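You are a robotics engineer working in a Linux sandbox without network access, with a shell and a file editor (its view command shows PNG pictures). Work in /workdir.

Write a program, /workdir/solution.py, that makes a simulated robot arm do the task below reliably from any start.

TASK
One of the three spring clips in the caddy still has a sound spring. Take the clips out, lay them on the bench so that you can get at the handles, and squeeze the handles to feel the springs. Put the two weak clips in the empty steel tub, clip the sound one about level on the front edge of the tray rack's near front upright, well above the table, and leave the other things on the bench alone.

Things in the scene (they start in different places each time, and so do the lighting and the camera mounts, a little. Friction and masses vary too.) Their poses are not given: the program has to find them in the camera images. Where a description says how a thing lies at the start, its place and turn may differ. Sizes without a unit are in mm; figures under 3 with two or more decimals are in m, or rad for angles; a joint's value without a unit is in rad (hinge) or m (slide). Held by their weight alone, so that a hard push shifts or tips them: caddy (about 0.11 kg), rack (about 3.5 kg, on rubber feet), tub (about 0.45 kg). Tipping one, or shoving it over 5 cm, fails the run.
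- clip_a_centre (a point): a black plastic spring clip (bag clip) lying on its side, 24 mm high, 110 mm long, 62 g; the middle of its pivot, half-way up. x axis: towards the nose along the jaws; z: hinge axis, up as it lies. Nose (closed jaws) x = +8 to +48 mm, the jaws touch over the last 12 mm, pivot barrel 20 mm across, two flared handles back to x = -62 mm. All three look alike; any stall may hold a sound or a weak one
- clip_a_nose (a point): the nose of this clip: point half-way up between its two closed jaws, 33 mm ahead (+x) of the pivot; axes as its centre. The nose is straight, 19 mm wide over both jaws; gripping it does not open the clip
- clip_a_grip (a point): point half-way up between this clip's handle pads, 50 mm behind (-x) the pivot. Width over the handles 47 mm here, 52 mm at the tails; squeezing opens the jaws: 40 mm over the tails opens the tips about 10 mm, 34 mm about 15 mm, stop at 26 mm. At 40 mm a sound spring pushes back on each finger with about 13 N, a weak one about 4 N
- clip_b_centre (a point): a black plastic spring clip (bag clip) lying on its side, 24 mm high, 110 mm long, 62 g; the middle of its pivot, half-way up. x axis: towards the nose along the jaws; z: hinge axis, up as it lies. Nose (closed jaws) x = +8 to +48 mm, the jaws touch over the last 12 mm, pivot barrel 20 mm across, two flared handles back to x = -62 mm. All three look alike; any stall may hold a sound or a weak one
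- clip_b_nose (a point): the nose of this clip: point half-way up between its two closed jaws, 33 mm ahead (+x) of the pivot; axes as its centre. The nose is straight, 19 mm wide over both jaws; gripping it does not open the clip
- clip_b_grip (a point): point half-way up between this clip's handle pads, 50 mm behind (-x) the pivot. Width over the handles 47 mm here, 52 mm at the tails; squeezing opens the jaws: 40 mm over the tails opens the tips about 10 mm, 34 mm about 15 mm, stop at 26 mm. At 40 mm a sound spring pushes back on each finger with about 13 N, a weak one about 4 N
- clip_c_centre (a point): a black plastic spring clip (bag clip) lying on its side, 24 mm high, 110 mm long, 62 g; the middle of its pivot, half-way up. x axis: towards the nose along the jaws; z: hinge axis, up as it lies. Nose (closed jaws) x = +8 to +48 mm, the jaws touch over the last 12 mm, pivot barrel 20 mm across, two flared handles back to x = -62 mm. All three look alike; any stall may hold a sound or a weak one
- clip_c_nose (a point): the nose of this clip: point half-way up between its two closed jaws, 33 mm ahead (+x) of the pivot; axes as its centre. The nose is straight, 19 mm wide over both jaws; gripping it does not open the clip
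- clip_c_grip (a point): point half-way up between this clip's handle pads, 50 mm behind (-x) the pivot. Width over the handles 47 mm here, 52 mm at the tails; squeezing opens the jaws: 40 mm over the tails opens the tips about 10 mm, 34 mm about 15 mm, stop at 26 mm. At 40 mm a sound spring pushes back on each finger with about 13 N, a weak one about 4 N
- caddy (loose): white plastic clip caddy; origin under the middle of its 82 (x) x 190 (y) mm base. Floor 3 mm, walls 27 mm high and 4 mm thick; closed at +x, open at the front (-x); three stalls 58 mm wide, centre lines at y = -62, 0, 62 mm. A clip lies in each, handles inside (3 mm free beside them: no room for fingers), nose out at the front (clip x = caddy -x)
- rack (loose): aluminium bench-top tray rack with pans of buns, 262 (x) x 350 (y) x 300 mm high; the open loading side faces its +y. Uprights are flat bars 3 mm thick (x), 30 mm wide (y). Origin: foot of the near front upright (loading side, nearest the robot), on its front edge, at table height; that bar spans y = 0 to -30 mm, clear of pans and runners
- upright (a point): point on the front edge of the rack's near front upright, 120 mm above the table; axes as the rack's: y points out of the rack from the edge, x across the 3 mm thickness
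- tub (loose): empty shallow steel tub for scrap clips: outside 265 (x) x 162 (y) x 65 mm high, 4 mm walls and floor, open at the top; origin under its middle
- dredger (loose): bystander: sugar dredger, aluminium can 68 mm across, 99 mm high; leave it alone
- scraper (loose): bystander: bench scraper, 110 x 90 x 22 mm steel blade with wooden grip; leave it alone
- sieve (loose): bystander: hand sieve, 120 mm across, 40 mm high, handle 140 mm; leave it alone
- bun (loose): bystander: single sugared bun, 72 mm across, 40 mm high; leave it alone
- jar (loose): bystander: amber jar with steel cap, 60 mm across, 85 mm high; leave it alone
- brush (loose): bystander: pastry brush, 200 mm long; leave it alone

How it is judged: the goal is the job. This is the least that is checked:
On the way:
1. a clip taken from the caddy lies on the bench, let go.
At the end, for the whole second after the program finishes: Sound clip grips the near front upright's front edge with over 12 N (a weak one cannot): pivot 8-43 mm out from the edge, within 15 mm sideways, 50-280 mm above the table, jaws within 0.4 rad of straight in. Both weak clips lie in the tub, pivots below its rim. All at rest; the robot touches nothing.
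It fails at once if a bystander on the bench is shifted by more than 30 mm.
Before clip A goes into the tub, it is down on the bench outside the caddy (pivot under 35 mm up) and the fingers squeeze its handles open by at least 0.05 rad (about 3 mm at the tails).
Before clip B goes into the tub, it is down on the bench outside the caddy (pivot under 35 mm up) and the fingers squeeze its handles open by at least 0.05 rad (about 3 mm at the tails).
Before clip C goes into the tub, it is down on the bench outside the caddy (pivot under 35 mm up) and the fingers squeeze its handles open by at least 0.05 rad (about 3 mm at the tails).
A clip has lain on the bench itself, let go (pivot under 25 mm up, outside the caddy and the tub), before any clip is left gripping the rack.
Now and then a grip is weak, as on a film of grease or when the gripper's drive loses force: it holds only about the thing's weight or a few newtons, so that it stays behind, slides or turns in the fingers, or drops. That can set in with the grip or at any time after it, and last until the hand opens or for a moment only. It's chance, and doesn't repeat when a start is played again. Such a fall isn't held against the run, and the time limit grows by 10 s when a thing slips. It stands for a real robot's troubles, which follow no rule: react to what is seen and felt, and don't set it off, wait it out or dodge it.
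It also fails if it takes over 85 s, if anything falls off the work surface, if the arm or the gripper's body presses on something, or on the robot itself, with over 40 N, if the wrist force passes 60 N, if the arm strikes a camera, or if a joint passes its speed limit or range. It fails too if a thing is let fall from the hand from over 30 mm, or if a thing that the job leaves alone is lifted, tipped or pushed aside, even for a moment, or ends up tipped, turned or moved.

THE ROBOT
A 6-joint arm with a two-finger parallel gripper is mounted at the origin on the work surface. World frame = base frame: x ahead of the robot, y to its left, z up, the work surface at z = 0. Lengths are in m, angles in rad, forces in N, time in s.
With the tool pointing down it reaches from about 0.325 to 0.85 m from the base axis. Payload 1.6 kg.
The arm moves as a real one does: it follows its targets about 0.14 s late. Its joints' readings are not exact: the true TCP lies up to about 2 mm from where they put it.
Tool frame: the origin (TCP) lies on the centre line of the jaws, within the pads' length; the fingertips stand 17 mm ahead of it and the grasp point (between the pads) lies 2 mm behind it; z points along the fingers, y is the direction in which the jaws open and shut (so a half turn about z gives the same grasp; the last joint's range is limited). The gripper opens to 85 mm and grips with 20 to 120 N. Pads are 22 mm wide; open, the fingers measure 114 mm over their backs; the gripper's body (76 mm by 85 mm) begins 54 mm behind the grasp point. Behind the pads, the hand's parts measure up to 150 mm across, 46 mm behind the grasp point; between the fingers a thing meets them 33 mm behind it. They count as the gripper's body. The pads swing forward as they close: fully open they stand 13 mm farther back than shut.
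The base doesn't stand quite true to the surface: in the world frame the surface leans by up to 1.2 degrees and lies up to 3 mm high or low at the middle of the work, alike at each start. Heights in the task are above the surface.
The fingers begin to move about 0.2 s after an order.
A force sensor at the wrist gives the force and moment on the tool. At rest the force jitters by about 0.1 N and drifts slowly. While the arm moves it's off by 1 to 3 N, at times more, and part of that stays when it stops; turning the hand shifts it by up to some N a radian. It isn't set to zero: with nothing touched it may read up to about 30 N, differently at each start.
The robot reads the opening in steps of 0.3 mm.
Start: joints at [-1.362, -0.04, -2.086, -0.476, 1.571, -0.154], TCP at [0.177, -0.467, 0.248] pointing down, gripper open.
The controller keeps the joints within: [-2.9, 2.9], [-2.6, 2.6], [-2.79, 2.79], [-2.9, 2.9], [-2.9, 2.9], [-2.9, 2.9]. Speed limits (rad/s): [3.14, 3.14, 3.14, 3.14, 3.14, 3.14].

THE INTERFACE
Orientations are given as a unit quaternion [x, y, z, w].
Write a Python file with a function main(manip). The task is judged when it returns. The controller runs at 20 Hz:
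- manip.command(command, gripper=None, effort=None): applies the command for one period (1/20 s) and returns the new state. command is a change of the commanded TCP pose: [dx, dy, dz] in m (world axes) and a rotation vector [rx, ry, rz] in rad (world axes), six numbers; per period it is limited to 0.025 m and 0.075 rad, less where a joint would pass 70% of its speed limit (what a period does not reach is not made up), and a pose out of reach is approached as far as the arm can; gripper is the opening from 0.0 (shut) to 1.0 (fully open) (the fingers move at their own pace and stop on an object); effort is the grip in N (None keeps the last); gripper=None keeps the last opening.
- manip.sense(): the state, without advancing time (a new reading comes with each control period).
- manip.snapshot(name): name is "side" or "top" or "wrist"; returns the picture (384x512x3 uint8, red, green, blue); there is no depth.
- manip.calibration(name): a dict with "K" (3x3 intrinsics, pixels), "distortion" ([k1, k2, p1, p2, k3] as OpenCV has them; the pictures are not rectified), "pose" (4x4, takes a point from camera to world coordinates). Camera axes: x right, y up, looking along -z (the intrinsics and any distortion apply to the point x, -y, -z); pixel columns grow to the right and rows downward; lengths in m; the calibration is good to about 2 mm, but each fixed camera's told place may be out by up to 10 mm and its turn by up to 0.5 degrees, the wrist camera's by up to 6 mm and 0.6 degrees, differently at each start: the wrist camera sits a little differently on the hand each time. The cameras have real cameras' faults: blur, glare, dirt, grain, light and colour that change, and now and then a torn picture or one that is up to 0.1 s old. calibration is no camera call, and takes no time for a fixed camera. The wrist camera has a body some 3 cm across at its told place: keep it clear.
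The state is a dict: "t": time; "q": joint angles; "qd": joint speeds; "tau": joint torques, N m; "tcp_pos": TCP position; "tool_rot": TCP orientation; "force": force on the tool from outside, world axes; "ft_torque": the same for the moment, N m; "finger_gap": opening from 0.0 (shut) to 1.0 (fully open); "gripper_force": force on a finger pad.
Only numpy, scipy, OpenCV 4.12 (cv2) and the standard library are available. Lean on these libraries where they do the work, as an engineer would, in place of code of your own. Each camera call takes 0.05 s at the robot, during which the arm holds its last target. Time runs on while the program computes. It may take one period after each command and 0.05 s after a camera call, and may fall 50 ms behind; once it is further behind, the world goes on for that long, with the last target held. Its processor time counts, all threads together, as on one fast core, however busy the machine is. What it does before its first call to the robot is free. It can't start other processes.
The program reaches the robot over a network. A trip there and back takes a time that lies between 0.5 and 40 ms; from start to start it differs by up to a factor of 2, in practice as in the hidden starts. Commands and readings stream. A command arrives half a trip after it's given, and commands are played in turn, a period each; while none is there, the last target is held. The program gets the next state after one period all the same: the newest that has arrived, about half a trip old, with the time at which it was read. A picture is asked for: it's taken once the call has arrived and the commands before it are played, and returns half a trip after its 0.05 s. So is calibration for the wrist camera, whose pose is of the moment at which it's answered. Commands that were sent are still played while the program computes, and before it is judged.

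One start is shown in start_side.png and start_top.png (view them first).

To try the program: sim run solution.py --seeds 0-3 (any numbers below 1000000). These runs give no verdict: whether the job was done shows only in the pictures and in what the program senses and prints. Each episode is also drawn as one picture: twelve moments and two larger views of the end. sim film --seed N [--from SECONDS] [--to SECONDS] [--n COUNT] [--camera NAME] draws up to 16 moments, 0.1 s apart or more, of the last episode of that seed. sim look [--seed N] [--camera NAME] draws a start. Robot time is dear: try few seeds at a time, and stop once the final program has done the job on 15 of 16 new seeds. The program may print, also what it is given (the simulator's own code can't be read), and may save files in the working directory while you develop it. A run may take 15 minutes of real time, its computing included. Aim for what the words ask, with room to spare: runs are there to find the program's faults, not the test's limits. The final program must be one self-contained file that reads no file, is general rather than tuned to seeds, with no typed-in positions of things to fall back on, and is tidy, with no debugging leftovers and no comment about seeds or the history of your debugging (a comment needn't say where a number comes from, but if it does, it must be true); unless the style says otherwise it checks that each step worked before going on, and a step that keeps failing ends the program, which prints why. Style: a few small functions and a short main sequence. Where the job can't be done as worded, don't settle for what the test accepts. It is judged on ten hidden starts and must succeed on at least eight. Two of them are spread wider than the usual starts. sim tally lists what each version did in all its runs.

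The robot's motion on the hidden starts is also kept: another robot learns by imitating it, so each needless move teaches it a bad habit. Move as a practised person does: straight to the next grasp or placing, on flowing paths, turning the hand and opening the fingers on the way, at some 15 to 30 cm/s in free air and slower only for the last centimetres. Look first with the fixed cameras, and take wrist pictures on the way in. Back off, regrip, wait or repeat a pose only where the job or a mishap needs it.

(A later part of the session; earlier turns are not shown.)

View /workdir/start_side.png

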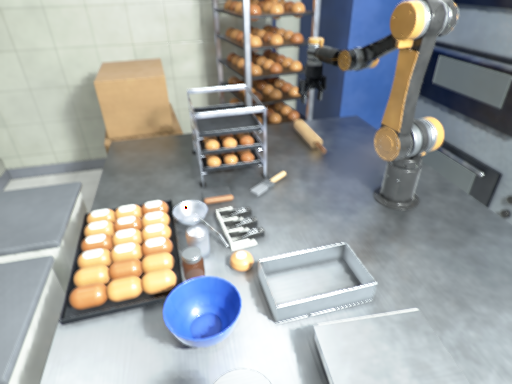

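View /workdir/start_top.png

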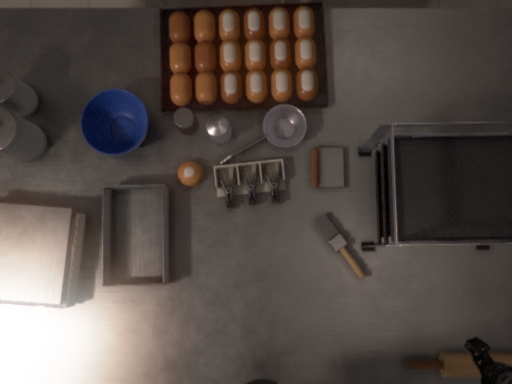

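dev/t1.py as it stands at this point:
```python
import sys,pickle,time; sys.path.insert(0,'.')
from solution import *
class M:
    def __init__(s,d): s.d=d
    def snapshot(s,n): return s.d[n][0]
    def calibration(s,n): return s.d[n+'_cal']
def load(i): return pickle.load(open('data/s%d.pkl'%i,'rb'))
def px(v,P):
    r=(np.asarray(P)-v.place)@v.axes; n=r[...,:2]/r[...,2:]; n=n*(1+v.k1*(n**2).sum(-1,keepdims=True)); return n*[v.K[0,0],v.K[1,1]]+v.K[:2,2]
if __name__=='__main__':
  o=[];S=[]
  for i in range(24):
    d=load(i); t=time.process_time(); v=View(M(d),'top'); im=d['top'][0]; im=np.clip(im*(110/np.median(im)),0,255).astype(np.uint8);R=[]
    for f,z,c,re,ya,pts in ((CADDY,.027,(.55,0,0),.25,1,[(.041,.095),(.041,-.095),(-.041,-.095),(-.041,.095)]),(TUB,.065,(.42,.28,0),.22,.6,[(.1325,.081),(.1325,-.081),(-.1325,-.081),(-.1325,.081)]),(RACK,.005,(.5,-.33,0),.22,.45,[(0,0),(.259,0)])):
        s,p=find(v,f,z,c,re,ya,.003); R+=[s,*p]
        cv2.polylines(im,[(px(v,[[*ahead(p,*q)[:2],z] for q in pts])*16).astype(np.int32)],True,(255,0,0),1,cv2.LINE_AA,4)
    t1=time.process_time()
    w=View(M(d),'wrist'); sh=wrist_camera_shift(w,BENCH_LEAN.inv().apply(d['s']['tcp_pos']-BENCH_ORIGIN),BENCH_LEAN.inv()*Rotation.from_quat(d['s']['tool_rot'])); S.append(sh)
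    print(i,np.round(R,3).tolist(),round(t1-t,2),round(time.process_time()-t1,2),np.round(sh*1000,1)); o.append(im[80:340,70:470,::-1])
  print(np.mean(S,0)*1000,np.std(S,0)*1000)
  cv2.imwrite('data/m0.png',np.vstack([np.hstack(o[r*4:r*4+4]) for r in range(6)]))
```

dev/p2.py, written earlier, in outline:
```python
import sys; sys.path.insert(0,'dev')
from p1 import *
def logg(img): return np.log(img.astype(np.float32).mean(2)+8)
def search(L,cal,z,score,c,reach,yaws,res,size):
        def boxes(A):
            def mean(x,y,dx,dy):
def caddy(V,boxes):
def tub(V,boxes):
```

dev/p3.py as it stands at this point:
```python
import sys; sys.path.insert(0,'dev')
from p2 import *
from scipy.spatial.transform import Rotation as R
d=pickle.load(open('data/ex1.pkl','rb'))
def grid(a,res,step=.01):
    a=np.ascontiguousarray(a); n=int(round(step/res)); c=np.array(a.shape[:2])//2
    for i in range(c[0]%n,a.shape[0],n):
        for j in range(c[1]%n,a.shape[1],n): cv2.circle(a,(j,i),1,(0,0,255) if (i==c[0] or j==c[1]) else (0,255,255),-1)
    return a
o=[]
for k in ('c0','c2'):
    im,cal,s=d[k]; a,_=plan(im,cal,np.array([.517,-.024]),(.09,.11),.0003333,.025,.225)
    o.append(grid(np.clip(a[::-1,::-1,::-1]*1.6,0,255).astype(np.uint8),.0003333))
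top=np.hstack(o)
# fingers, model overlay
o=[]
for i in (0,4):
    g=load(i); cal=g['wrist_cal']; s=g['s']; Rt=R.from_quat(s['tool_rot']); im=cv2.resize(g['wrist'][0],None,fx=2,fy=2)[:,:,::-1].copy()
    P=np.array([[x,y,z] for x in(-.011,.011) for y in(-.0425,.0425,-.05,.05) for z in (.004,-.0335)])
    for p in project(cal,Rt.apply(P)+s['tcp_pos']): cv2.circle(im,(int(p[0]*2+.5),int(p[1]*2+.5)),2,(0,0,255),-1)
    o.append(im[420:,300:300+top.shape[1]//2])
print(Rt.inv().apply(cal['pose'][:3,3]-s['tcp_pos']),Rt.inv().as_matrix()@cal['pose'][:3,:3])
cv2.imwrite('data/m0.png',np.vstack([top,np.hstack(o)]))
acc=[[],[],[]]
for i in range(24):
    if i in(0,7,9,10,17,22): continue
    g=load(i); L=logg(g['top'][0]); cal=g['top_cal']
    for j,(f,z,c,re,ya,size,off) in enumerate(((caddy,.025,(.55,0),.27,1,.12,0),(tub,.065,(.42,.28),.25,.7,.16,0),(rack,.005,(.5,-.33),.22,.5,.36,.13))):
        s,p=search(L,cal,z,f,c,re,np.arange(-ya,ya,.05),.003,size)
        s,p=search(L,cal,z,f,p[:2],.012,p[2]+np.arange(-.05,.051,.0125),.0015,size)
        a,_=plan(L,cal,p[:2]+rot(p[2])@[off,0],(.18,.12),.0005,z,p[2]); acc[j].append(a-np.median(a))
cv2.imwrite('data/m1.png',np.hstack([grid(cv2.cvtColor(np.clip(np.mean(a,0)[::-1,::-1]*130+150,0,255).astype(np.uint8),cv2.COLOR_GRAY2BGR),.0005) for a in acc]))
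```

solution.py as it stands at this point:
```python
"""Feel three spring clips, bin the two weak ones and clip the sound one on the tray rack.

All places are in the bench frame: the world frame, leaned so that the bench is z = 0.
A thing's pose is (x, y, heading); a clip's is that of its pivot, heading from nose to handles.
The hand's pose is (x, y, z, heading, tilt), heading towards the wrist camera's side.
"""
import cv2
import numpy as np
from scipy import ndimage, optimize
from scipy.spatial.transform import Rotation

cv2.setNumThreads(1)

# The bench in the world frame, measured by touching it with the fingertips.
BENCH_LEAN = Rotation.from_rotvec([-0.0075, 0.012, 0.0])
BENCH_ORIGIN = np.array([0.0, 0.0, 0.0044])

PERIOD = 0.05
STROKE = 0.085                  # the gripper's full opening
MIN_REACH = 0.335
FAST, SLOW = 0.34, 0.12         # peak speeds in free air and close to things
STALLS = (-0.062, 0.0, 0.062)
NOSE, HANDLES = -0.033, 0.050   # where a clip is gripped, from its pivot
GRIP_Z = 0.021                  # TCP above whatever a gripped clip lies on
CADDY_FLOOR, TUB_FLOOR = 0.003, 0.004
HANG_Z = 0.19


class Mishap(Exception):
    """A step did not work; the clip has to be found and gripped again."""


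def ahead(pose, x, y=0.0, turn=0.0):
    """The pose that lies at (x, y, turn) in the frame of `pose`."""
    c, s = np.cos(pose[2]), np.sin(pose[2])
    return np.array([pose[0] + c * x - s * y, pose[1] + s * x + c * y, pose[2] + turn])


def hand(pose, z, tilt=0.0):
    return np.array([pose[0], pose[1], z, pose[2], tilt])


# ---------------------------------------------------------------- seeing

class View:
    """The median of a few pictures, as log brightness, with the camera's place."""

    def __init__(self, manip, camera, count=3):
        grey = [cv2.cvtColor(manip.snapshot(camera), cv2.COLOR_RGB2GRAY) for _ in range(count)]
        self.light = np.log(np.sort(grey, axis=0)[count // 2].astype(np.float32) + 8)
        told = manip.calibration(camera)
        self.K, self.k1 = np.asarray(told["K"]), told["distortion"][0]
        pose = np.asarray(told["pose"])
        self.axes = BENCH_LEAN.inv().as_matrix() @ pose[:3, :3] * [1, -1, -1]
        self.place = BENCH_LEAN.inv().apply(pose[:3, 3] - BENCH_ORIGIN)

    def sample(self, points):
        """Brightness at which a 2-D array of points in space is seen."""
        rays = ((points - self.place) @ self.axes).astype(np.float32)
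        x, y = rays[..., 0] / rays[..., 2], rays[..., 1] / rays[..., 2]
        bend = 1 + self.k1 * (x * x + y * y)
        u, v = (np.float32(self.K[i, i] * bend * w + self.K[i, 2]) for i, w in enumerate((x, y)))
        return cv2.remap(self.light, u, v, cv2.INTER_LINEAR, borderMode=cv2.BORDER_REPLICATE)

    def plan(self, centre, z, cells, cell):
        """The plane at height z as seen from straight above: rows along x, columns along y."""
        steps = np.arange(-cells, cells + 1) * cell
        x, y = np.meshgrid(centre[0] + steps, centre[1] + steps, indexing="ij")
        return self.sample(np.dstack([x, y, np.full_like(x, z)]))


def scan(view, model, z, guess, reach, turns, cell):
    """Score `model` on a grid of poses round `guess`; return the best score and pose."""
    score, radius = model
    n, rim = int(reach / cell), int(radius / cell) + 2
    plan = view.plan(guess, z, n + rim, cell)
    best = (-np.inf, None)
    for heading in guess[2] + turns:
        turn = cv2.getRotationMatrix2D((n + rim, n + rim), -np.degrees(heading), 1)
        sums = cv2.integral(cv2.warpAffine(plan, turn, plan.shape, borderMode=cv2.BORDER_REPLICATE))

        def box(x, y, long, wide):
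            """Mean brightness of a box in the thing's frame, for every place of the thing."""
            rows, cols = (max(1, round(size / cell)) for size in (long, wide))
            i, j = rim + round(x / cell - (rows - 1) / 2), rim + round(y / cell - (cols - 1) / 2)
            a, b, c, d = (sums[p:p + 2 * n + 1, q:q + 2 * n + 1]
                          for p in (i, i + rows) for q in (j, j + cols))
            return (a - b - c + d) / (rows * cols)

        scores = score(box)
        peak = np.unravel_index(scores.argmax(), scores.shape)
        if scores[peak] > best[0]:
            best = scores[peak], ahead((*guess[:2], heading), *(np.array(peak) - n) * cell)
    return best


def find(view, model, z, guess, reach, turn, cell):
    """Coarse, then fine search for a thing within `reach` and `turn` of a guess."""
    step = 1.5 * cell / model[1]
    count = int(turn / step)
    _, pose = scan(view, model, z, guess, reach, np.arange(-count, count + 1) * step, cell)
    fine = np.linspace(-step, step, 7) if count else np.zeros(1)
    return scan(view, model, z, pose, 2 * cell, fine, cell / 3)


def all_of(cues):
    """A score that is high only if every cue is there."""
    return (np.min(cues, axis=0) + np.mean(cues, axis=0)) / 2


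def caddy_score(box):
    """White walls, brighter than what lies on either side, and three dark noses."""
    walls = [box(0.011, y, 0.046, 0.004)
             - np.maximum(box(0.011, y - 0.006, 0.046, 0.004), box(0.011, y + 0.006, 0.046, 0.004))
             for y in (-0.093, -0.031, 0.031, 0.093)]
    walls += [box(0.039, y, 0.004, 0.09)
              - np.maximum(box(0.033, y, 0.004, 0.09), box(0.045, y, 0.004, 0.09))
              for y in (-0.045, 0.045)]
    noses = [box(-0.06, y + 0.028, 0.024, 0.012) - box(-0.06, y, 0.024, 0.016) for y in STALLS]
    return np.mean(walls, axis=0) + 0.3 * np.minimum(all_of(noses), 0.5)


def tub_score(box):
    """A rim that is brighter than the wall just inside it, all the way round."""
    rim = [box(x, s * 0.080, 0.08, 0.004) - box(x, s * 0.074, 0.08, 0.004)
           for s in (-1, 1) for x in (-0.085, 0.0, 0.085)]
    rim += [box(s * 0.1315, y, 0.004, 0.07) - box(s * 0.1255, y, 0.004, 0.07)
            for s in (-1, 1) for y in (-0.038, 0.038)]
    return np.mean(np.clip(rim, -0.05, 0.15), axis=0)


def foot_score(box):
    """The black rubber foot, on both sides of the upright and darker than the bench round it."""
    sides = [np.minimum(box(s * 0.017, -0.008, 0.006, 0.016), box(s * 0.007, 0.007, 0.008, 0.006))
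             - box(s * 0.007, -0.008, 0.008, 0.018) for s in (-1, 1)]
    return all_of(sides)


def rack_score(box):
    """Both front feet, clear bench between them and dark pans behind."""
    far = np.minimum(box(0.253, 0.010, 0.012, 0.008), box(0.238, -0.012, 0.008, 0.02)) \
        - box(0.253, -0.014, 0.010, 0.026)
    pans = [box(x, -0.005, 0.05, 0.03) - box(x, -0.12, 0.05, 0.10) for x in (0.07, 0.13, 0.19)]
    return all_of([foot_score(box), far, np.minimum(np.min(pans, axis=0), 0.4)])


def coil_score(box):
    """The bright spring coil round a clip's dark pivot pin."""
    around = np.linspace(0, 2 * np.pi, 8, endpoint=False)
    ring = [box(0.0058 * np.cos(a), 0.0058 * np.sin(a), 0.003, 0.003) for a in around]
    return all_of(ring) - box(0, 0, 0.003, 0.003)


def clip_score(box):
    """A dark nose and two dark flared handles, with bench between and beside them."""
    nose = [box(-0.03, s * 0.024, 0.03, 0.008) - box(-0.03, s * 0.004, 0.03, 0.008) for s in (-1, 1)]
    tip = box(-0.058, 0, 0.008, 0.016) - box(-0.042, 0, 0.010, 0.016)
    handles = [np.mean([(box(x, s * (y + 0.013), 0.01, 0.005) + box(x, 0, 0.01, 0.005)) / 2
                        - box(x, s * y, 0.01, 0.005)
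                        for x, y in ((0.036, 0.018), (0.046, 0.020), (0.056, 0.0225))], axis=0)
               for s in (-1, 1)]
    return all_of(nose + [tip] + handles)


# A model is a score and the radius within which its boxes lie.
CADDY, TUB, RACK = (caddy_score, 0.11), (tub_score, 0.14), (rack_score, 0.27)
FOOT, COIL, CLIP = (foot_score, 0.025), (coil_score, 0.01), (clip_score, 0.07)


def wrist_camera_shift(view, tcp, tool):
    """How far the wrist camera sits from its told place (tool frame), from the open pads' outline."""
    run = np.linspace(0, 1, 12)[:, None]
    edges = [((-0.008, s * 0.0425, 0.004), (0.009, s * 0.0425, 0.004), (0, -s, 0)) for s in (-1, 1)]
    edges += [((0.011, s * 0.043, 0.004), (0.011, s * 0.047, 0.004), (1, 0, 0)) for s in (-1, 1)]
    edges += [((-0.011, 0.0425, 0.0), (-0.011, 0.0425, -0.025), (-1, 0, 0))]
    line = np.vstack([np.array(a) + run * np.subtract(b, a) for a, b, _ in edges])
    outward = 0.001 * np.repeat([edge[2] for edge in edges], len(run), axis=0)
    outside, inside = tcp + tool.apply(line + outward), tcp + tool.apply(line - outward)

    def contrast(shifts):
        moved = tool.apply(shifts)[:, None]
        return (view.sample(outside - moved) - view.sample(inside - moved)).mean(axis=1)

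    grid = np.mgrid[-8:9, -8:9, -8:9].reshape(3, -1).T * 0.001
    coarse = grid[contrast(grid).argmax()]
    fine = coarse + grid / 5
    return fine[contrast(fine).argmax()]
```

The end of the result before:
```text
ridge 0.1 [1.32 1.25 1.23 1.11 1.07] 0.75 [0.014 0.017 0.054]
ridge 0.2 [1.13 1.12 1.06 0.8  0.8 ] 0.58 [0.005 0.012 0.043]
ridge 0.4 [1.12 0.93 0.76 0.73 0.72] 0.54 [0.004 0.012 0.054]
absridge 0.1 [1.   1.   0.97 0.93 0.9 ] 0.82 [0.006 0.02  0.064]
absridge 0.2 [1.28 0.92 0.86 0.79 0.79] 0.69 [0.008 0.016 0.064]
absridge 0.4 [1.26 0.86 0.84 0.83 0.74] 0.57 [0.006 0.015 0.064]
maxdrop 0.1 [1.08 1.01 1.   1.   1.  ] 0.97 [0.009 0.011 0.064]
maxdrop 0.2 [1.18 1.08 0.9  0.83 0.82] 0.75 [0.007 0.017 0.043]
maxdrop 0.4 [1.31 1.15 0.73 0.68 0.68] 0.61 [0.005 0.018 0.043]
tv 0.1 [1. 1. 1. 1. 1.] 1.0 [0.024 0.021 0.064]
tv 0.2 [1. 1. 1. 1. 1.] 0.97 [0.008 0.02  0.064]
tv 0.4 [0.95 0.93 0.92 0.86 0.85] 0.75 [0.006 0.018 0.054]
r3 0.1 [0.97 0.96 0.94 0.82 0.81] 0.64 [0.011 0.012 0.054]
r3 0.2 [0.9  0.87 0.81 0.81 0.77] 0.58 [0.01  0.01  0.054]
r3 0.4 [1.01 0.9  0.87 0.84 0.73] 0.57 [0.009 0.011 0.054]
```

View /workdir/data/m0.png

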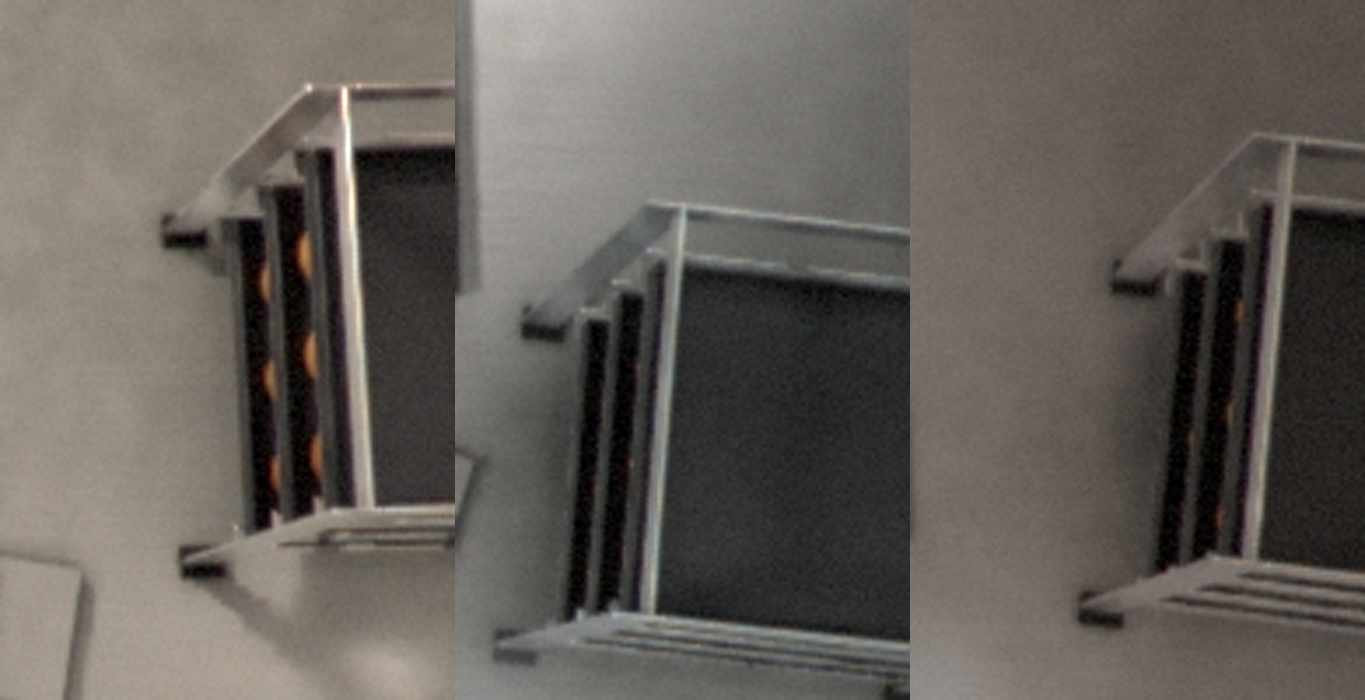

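```bash
cd /workdir; cat > dev/t2.py <<'E'
import sys; sys.path.insert(0,'dev')
from t1 import *
import p2
V=[View(M(load(i)),'top') for i in range(24)]
W=[View(M(load(i)),'side') for i in range(24)]
GT=[]
for i in range(24):
    d=load(i); GT.append(p2.search(p2.logg(d['top'][0]),d['top_cal'],.065,p2.tub,(.42,.28),.25,np.arange(-.3,.3,.025),.003,.16)[1])
GT[10]=np.array([.348,.347,-.075])
def segs(box,f):
    o=[f(lambda d,w=0.003:box(x,s*(0.079+d),0.08,w)) for s in(-1,1) for x in(-.085,0,.085)]
    o+=[f(lambda d,w=0.003:box(s*(0.1305+d),y,w,0.07)) for s in(-1,1) for y in(-.038,.038)]
    return np.array(o)
def mk(f,c):
    def g(box):
        r=np.sqrt(np.clip(segs(box,f),0,c)); return all_of([r[0:3].mean(0),r[3:6].mean(0),r[6:8].mean(0),r[8:].mean(0)])**2
    return g
F={'ridge':lambda b:2*b(0)-b(-.006)-b(.006),
 'r3':lambda b:2*b(0)-b(-.003)-b(.003),
 'r3max':lambda b:np.max([2*b(d)-b(d-.003)-b(d+.003) for d in(-.003,0,.003)],0),
 'r3tv':lambda b:np.mean([abs(2*b(d)-b(d-.003)-b(d+.003)) for d in(-.003,0,.003)],0),
}
for nm,VV in (('top',V),('side',W)):
 for k,f in F.items():
  for c in (.3,):
    r=[];e=[]
    for v,g in zip(VV,GT):
        m=mk(f,c); s,p=find(v,(m,.14),.065,g,.021,.06,.003)
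        def masked(box):
            a=m(box); n=a.shape[0]//2; a[n-7:n+8,n-7:n+8]=-1; return a
        s0,_=scan(v,(m,.14),.065,g,.021,np.arange(-2,3)*.032,.003)
        s2,_=scan(v,(masked,.14),.065,p,.2,np.arange(-8,9)*.032,.003); r.append(s2/s0); e.append(p-g)
    print(nm,k,c,np.argsort(r)[::-1][:3],np.round(np.sort(r)[::-1][:5],2),np.round(np.median(r),2),np.round(np.abs(e).max(0),3),np.abs(e).argmax(0))
o=[]
for i in (0,2,5,10,19,21):
    o.append(np.vstack([np.clip((a:=v[i].plan(GT[i],.065,130,.0015))*150-np.median(a)*150+128,0,255)[::-1,::-1] for v in (V,W)]))
cv2.imwrite('data/m0.png',np.hstack(o))
E
python3 dev/t2.py
```

View /workdir/data/m0.png

```text
top ridge 0.3 [ 1 15  5] [1.02 1.01 0.79 0.75 0.65] 0.47 [0.005 0.017 0.054] [16  1  2]
top r3 0.3 [15 13  1] [0.94 0.58 0.58 0.57 0.57] 0.46 [0.009 0.016 0.054] [5 1 2]
top r3max 0.3 [15 13  5] [0.74 0.69 0.68 0.67 0.66] 0.52 [0.006 0.014 0.054] [22 12  0]
top r3tv 0.3 [ 8 14 15] [0.82 0.79 0.73 0.73 0.72] 0.59 [0.006 0.019 0.054] [13 22  2]
side ridge 0.3 [15 21  2] [1.11 1.02 1.02 1.01 0.97] 0.74 [0.022 0.025 0.064] [21 13  2]
side r3 0.3 [20  0  6] [7.76 6.44 5.51 2.5  2.32] 1.13 [0.029 0.026 0.064] [ 7 13  2]
side r3max 0.3 [ 4 23 13] [1.15 1.03 1.   0.97 0.96] 0.86 [0.024 0.024 0.054] [13  2  0]
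side r3tv 0.3 [13  9  4] [1.29 1.27 1.21 1.18 1.08] 0.94 [0.02  0.031 0.064] [11 13  0]
[ WARN:0@16.299] global loadsave.cpp:1063 imwrite_ Unsupported depth image for selected encoder is fallbacked to CV_8U.
```

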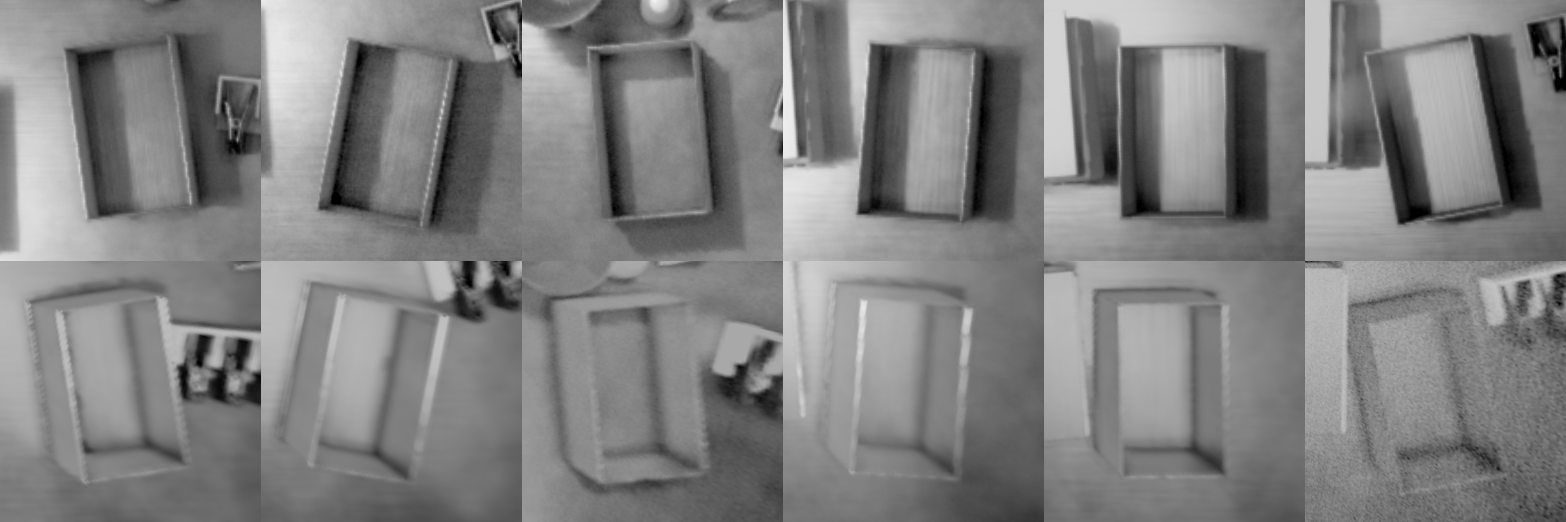

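```bash
cd /workdir; python3 - <<'E'
s=open('solution.py').read()
a=s.index('def tub_score'); b=s.index('def foot_score')
s=s[:a]+'''def tub_score(box):
    """A sharp rim on all four sides; the edges of shadows are softer."""
    def sharpness(strip):
        b = np.array([strip(out) for out in (-0.006, -0.003, 0.0, 0.003, 0.006)])
        ridge = (2 * b[1:-1] - b[:-2] - b[2:]).max(axis=0)
        return np.sqrt(np.clip(ridge + 0.5 * np.abs(b[3] - b[1]), 0, 0.3))

    sides = [np.mean([sharpness(lambda out: box(x, s * (0.079 + out), 0.08, 0.003))
                      for x in (-0.085, 0.0, 0.085)], axis=0) for s in (-1, 1)]
    ends = [np.mean([sharpness(lambda out: box(s * (0.1305 + out), y, 0.003, 0.07))
                     for y in (-0.038, 0.038)], axis=0) for s in (-1, 1)]
    return all_of(sides + ends)


'''+s[b:]
a=s.index('def rack_score'); b=s.index('def coil_score')
s=s[:a]+'''def rack_score(box):
    """Both front feet, with clear bench round them and dark pans behind."""
    near = np.min([box(-0.018, -0.010, 0.006, 0.02), box(0.026, -0.002, 0.02, 0.012),
                   box(0, 0.009, 0.024, 0.008)], axis=0) - box(-0.007, -0.014, 0.008, 0.026)
    far = np.minimum(box(0.253, 0.010, 0.012, 0.008), box(0.232, -0.006, 0.02, 0.016)) \\
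        - box(0.253, -0.014, 0.010, 0.026)
    pans = [box(x, -0.005, 0.05, 0.03) - box(x, -0.12, 0.05, 0.10) for x in (0.07, 0.13, 0.19)]
    return all_of([near, far, np.minimum(np.min(pans, axis=0), 0.4)])


'''+s[b:]
s=s.replace("return (view.sample(outside - moved) - view.sample(inside - moved)).mean(axis=1)","return (np.exp(view.sample(outside - moved)) - np.exp(view.sample(inside - moved))).mean(axis=1)")
open('solution.py','w').write(s)
E
python3 dev/t1.py; cat > dev/t3.py <<'E'
import sys; sys.path.insert(0,'dev')
from t1 import *
o=[]
for i in range(24):
    v=View(M(load(i)),'top'); s,p=find(v,TUB,.065,(.42,.28,0),.22,.6,.003)
    def masked(box):
        a=tub_score(box); n=a.shape[0]//2; a[n-7:n+8,n-7:n+8]=-1; return a
    s2,_=scan(v,(masked,.14),.065,p,.2,np.arange(-8,9)*.032,.003); print(round((s2/s)**2,2),end=' ')
    a=v.plan(p,.065,120,.0013); a=cv2.cvtColor(np.clip((a-np.median(a))*200+128,0,255).astype(np.uint8),cv2.COLOR_GRAY2BGR)
    for x,y in [(x,y) for x in(-.1305,0,.1305) for y in(-.079,0,.079)]:
        q=(ahead(p,x,y)-p)[:2]/.0013+120; cv2.circle(a,(int(q[1]+.5),int(q[0]+.5)),1,(0,0,255),-1)
    o.append(a[::-1,::-1])
cv2.imwrite('data/m1.png',np.vstack([np.hstack(o[r*6:r*6+6]) for r in range(4)]))
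E
python3 dev/t3.py
```

View /workdir/data/m1.png

```text
0 [0.485, 0.509, 0.035, -0.095, 0.399, 0.479, 0.258, 0.161, 0.481, 0.424, -0.277, 0.0] 0.38 0.03 [ 4.6 -2.8  2.8]
1 [0.545, 0.518, -0.024, 0.218, 0.49, 0.47, 0.326, -0.139, 0.595, 0.425, -0.371, -0.117] 0.37 0.03 [3.8 3.  1.6]
2 [0.677, 0.537, 0.015, 0.273, 0.41, 0.362, 0.259, -0.15, 0.58, 0.463, -0.396, -0.05] 0.39 0.04 [ 5.  -2.2  1. ]
3 [0.536, 0.494, -0.053, 0.041, 0.502, 0.44, 0.357, 0.064, 0.55, 0.448, -0.196, -0.056] 0.39 0.03 [ 0.8 -1.2  3.8]
4 [0.64, 0.518, 0.144, 0.573, 0.542, 0.534, 0.358, 0.086, 0.579, 0.617, -0.276, -0.089] 0.37 0.04 [ 0.  -1.  -3.6]
5 [0.622, 0.496, -0.071, -0.327, 0.441, 0.48, 0.202, 0.086, 0.632, 0.544, -0.404, -0.044] 0.39 0.04 [-3.4 -2.8 -1. ]
6 [0.627, 0.607, -0.017, -0.055, 0.523, 0.364, 0.303, 0.096, 0.554, 0.514, -0.327, 0.033] 0.39 0.04 [ 1.2 -2.8  5.6]
7 [0.624, 0.534, 0.04, -0.095, 0.542, 0.395, 0.318, -0.096, 0.535, 0.509, -0.361, 0.067] 0.38 0.04 [1.4 0.6 2.4]
8 [0.653, 0.53, -0.046, -0.286, 0.495, 0.402, 0.217, -0.193, 0.571, 0.46, -0.25, 0.1] 0.39 0.04 [1.6 0.6 4.2]
9 [0.434, 0.588, 0.146, -0.136, 0.529, 0.418, 0.361, 0.096, 0.526, 0.426, -0.368, -0.006] 0.4 0.04 [ 1.  -3.4  3. ]
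10 [0.621, 0.55, -0.059, -0.109, 0.498, 0.343, 0.343, -0.096, 0.521, 0.398, -0.364, 0.072] 0.41 0.05 [ 4.6  2.8 -1.6]
11 [0.476, 0.489, -0.045, -0.518, 0.466, 0.371, 0.355, 0.032, 0.421, 0.45, -0.351, -0.05] 0.4 0.04 [ 5.8 -2.8 -0.4]
12 [0.543, 0.572, 0.122, 0.286, 0.461, 0.436, 0.368, -0.182, 0.702, 0.569, -0.426, 0.033] 0.39 0.04 [-0.8 -0.6  5. ]
13 [0.544, 0.594, 0.085, -0.095, 0.426, 0.402, 0.316, 0.171, 0.56, 0.519, -0.36, 0.067] 0.39 0.04 [ 1.2 -4.   4.2]
14 [0.602, 0.63, -0.028, -0.355, 0.532, 0.396, 0.219, -0.182, 0.53, 0.476, -0.251, 0.083] 0.42 0.03 [ 3.8 -2.4  2.2]
15 [0.476, 0.609, -0.008, -0.518, 0.438, 0.407, 0.333, 0.118, 0.597, 0.444, -0.334, 0.083] 0.39 0.04 [0.4 4.4 4.6]
16 [0.625, 0.522, -0.036, -0.505, 0.433, 0.527, 0.204, -0.086, 0.606, 0.387, -0.39, -0.011] 0.38 0.04 [ 4.  -0.2  4.8]
17 [0.666, 0.492, -0.116, -0.191, 0.491, 0.477, 0.311, 0.161, 0.421, 0.512, -0.336, -0.083] 0.39 0.04 [-2.8 -0.4  5.6]
18 [0.558, 0.563, -0.015, -0.055, 0.501, 0.448, 0.203, -0.075, 0.593, 0.448, -0.378, 0.111] 0.38 0.03 [ 4.6 -2.   5.2]
19 [0.587, 0.575, 0.004, -0.123, 0.545, 0.396, 0.395, 0.0, 0.489, 0.369, -0.336, -0.106] 0.39 0.04 [2.4 1.8 1.6]
20 [0.53, 0.533, 0.047, -0.082, 0.465, 0.357, 0.27, -0.064, 0.547, 0.508, -0.431, 0.072] 0.4 0.04 [ 1.  -1.2  3.4]
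21 [0.459, 0.516, 0.158, 0.205, 0.545, 0.374, 0.387, 0.214, 0.49, 0.451, -0.363, 0.083] 0.36 0.04 [-0.8 -1.2  3. ]
22 [0.526, 0.509, -0.025, -0.15, 0.449, 0.382, 0.326, -0.107, 0.591, 0.505, -0.332, 0.033] 0.39 0.03 [ 3.2 -1.8 -0.8]
23 [0.625, 0.528, 0.024, -0.259, 0.512, 0.363, 0.331, -0.15, 0.563, 0.552, -0.415, -0.122] 0.37 0.04 [ 2.6 -1.4  6.4]
[ 1.88333333 -0.875       2.625     ] [2.37621314 2.1053998  2.54709802]
0.63 0.63 0.6 0.44 0.52 0.71 0.51 0.46 0.74 0.5 0.48 0.52 0.44 0.81 0.64 1.01 0.82 0.44 0.51 0.66 0.59 0.56 0.9 0.58
```

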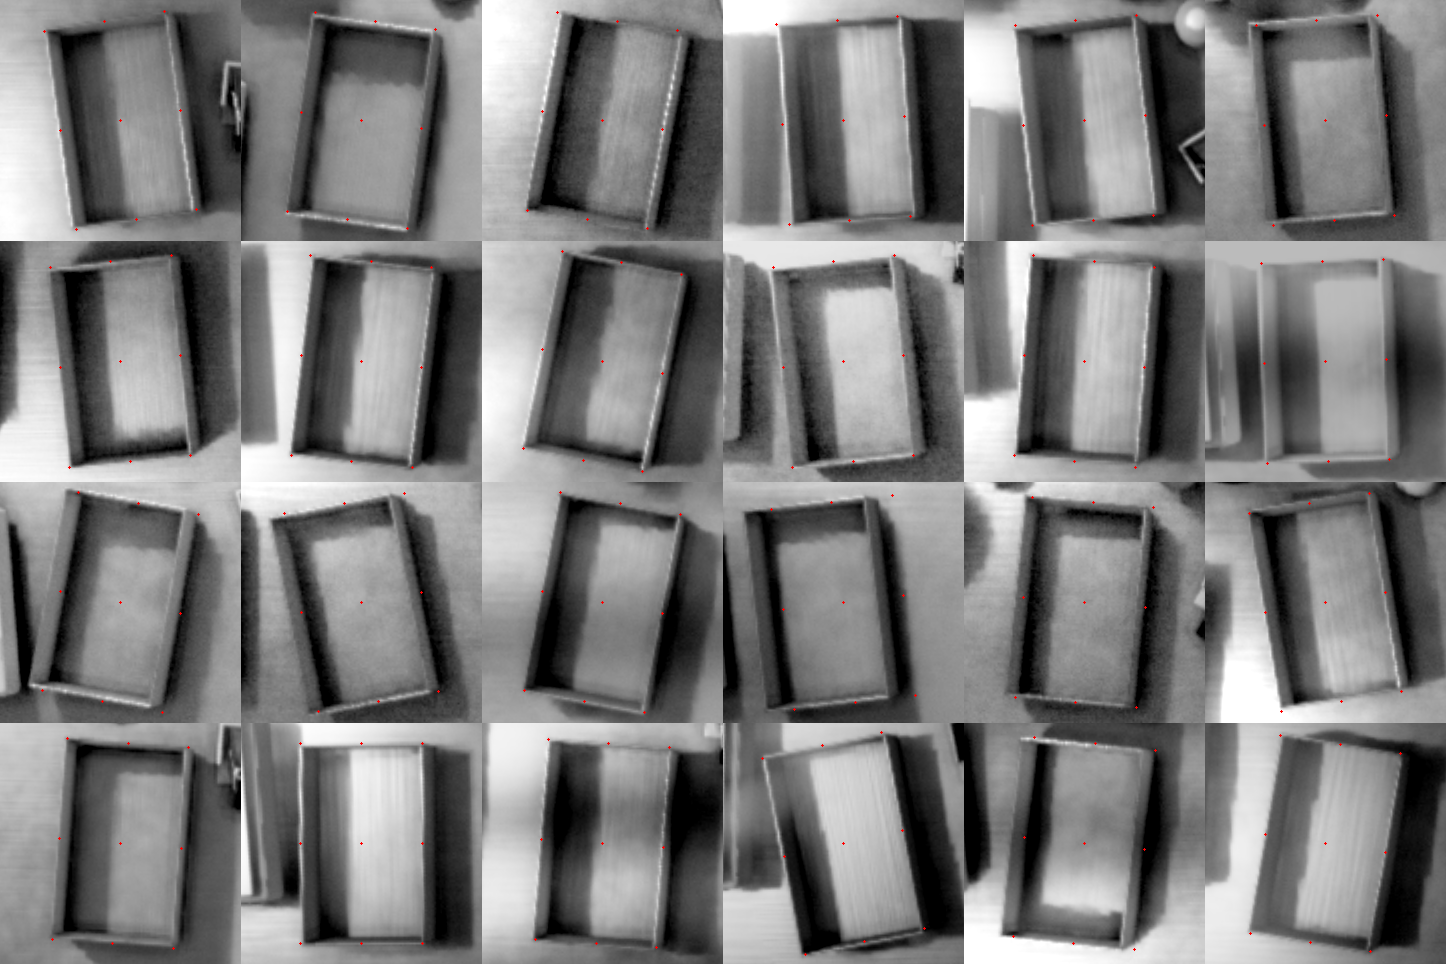

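```bash
cd /workdir; python3 - <<'E'
s=open('solution.py').read()
s=s.replace('''    return all_of(sides + ends)
''','''    faces = [box(0, y + 0.007, 0.24, 0.009) - box(0, y - 0.007, 0.24, 0.009) for y in (-0.079, 0.079)]
    return all_of(sides + ends) + np.clip(faces, -0.1, 0.08).sum(axis=0)
''').replace('"""A sharp rim on all four sides; the edges of shadows are softer."""','"""A rim sharper than any shadow\'s edge, and the dark wall faces that look towards the camera."""')
open('solution.py','w').write(s)
E
python3 dev/t3.py
```

View /workdir/data/m1.png

```text
0.66 0.53 0.67 0.54 0.62 0.78 0.61 0.52 0.8 0.6 0.55 0.92 0.56 0.82 0.72 0.68 0.87 0.51 0.61 0.39 0.68 0.48 0.92 0.62
```

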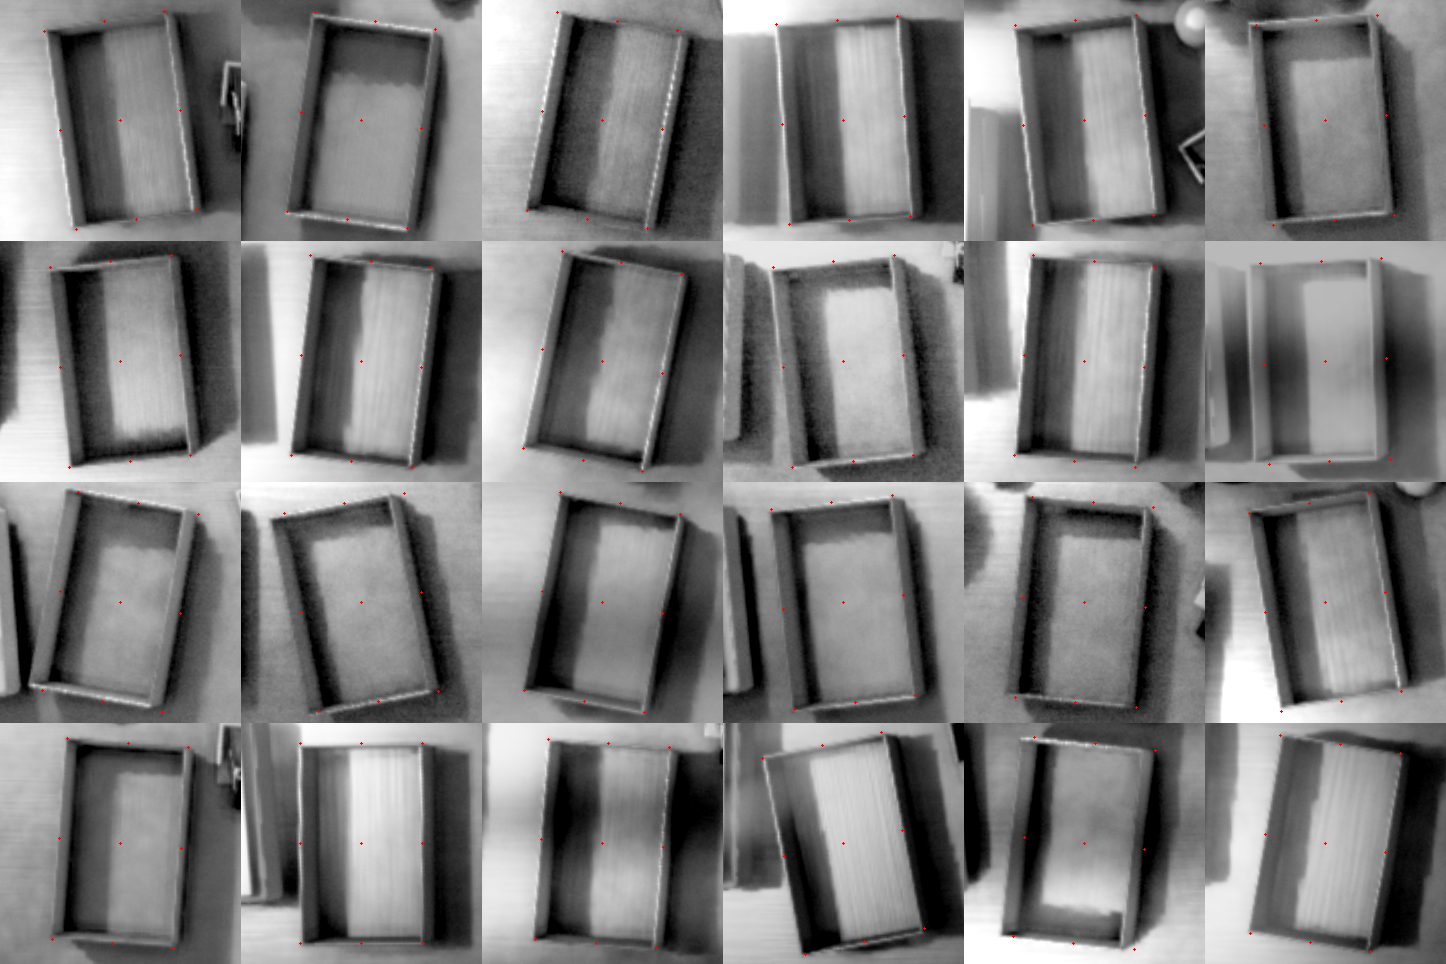

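```bash
cd /workdir; python3 - <<'E'
s=open('solution.py').read()
a=s.index('def tub_score'); b=s.index('def foot_score')
s=s[:a]+'''def tub_score(box):
    """A sharp rim on all four sides. The camera sees the walls' feet on the rim's -y side only."""
    def sharpness(strips):
        b = np.array(strips)
        bend = np.abs(2 * b[1:-1] - b[:-2] - b[2:]).max(axis=0)
        return np.sqrt(np.minimum(bend + 0.5 * np.abs(b[-1] - b[0]), 0.4))

    def side(y, count):
        return np.mean([sharpness([box(x, y + 0.003 * k, 0.12, 0.003) for k in range(count)])
                        for x in (-0.062, 0.062)], axis=0)

    ends = [np.mean([sharpness([box(x + 0.003 * k, y, 0.003, 0.07) for k in range(5)])
                     for y in (-0.038, 0.038)], axis=0) for x in (-0.1365, 0.1245)]
    beyond = side(-0.070, 5) + side(0.088, 7)
    return all_of([side(-0.085, 5), side(0.073, 5)] + ends) - 0.2 * beyond


'''+s[b:]
open('solution.py','w').write(s)
E
sed -i 's/(s2\/s)\*\*2/s2\/s/' dev/t3.py; python3 dev/t3.py
```

View /workdir/data/m1.png

```text
0.68 0.69 0.69 0.77 0.66 0.79 0.67 0.68 0.88 0.87 0.72 0.75 0.7 0.82 0.75 0.86 0.75 0.74 0.71 0.81 0.76 0.79 0.85 0.84
```

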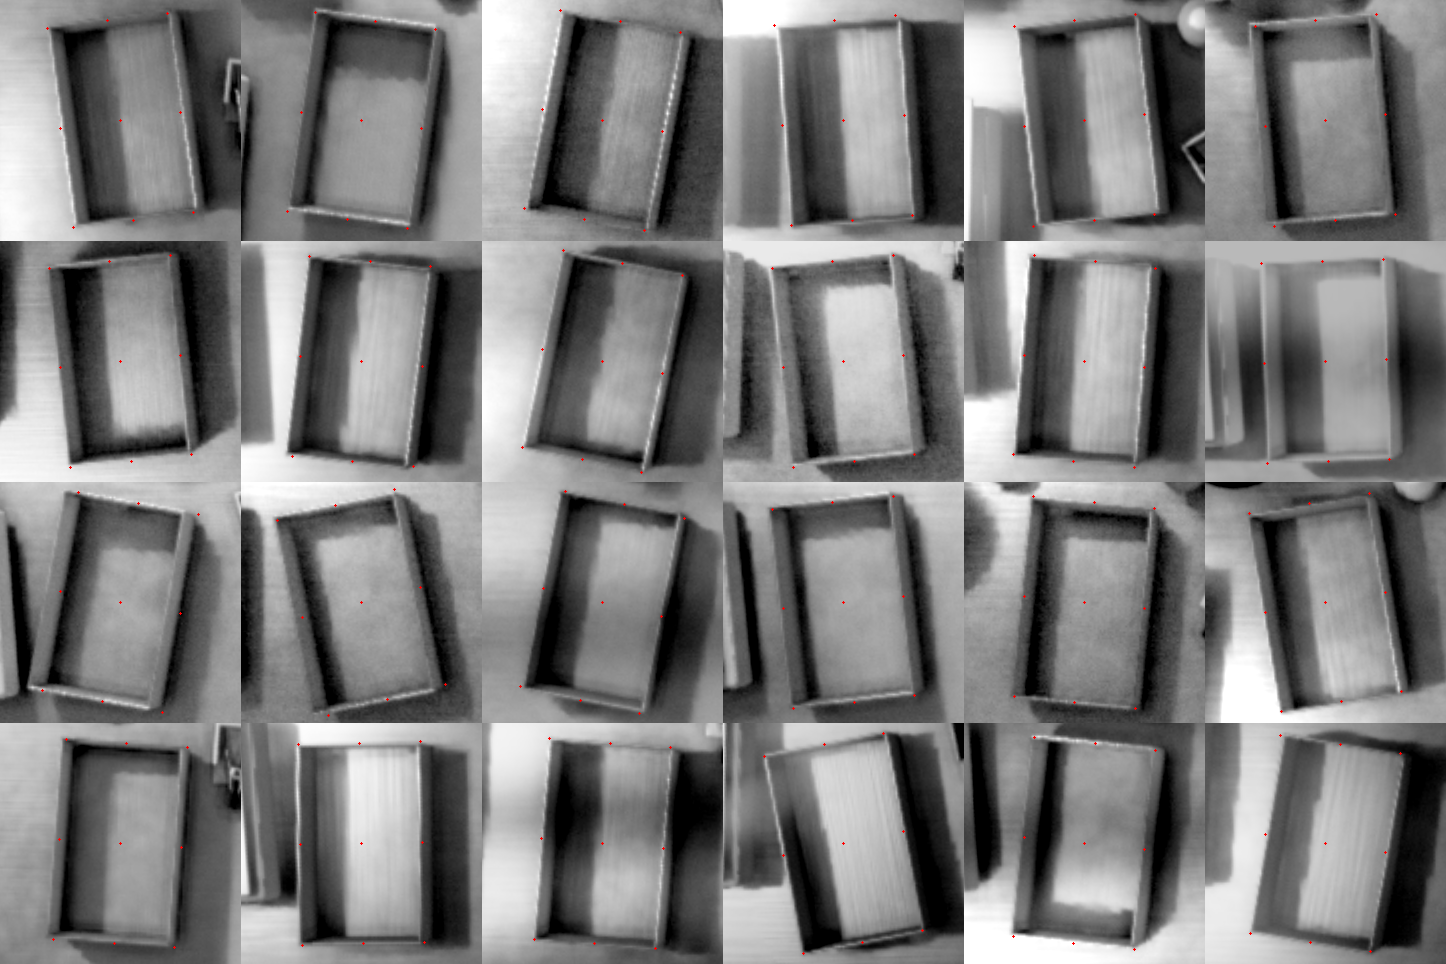

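```bash
cd /workdir; cat > dev/t4.py <<'E'
import sys,itertools; sys.path.insert(0,'dev')
from t1 import *
import p2
V=[View(M(load(i)),'top') for i in range(24)]
GT=[]
for i in range(24):
    d=load(i); L=p2.logg(d['top'][0]); g=p2.search(L,d['top_cal'],.065,p2.tub,(.42,.28),.25,np.arange(-.3,.3,.025),.003,.16)[1]
    if i==10: g=np.array([.345,.345,-.085])
    GT.append(p2.search(L,d['top_cal'],.065,p2.tub,g[:2],.009,g[2]+np.arange(-.03,.031,.01),.0015,.16)[1])
pickle.dump(GT,open('data/tubgt.pkl','wb'))
F=[]
for v,g in zip(V,GT):
    def f(box):
        ks=np.arange(-2,3)*.003
        S=[[[box(x,y+k,.12,.003) for k in ks] for x in(-.062,.062)] for y in(-.079,.079)]+[[[box(x+k,y,.003,.07) for k in ks] for y in(-.038,.038)] for x in(-.1305,.1305)]
        F.append(np.array(S,np.float32)); return S[0][0][0]
    scan(v,(f,.14),.065,g,.15,np.zeros(1),.003)
F=np.array(F); b=[F[:,:,:,k] for k in range(5)]
step=np.abs(b[3]-b[1]); wide=np.abs(b[4]-b[0]); ridge=np.maximum(0,np.max([2*b[k]-b[k-1]-b[k+1] for k in(1,2,3)],0)); r0=np.maximum(0,2*b[2]-b[0]-b[4]); tv=sum(np.abs(b[k+1]-b[k]) for k in range(4))
n=F.shape[-1]//2; res=[]
for ws,wr,w0,wt,c,pw in itertools.product((0,1),(0,.5,1,2),(0,.5,1),(0,.5),(.3,.6,2),(.5,1)):
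    if ws+wr+w0+wt==0: continue
    s=(np.minimum(ws*step+wr*ridge+w0*r0+wt*tv,c)**pw).mean(2); s=((s.min(1)+s.mean(1))/2)**(1/pw)
    a=s[:,n-2:n+3,n-2:n+3].max((1,2)); s[:,n-3:n+4,n-3:n+4]=0; r=s.max((1,2))/a
    res.append((np.sort(r)[-3:].mean(),r.max(),r.argmax(),ws,wr,w0,wt,c,pw))
for r in sorted(res)[:12]: print(np.round(r,2))
E
python3 dev/t4.py
```

```text
[1.01 1.04 2.   1.   2.   1.   0.5  0.3  1.  ]
[1.02 1.05 2.   1.   2.   1.   0.5  0.3  0.5 ]
[1.02 1.03 2.   1.   1.   1.   0.5  0.3  1.  ]
[1.03 1.04 2.   1.   2.   0.5  0.5  0.3  1.  ]
[1.03 1.05 2.   1.   1.   1.   0.5  0.3  0.5 ]
[1.03 1.04 2.   1.   2.   0.5  0.5  0.3  0.5 ]
[ 1.03  1.06 13.    1.    2.    0.    0.5   0.3   1.  ]
[ 1.03  1.06 13.    1.    2.    0.    0.5   0.3   0.5 ]
[ 1.04  1.09 13.    1.    1.    0.5   0.5   0.3   1.  ]
[ 1.05  1.09 13.    1.    0.5   1.    0.5   0.3   1.  ]
[ 1.05  1.09 13.    1.    1.    0.5   0.5   0.3   0.5 ]
[ 1.05  1.09 13.    1.    0.5   1.    0.5   0.3   0.5 ]
```

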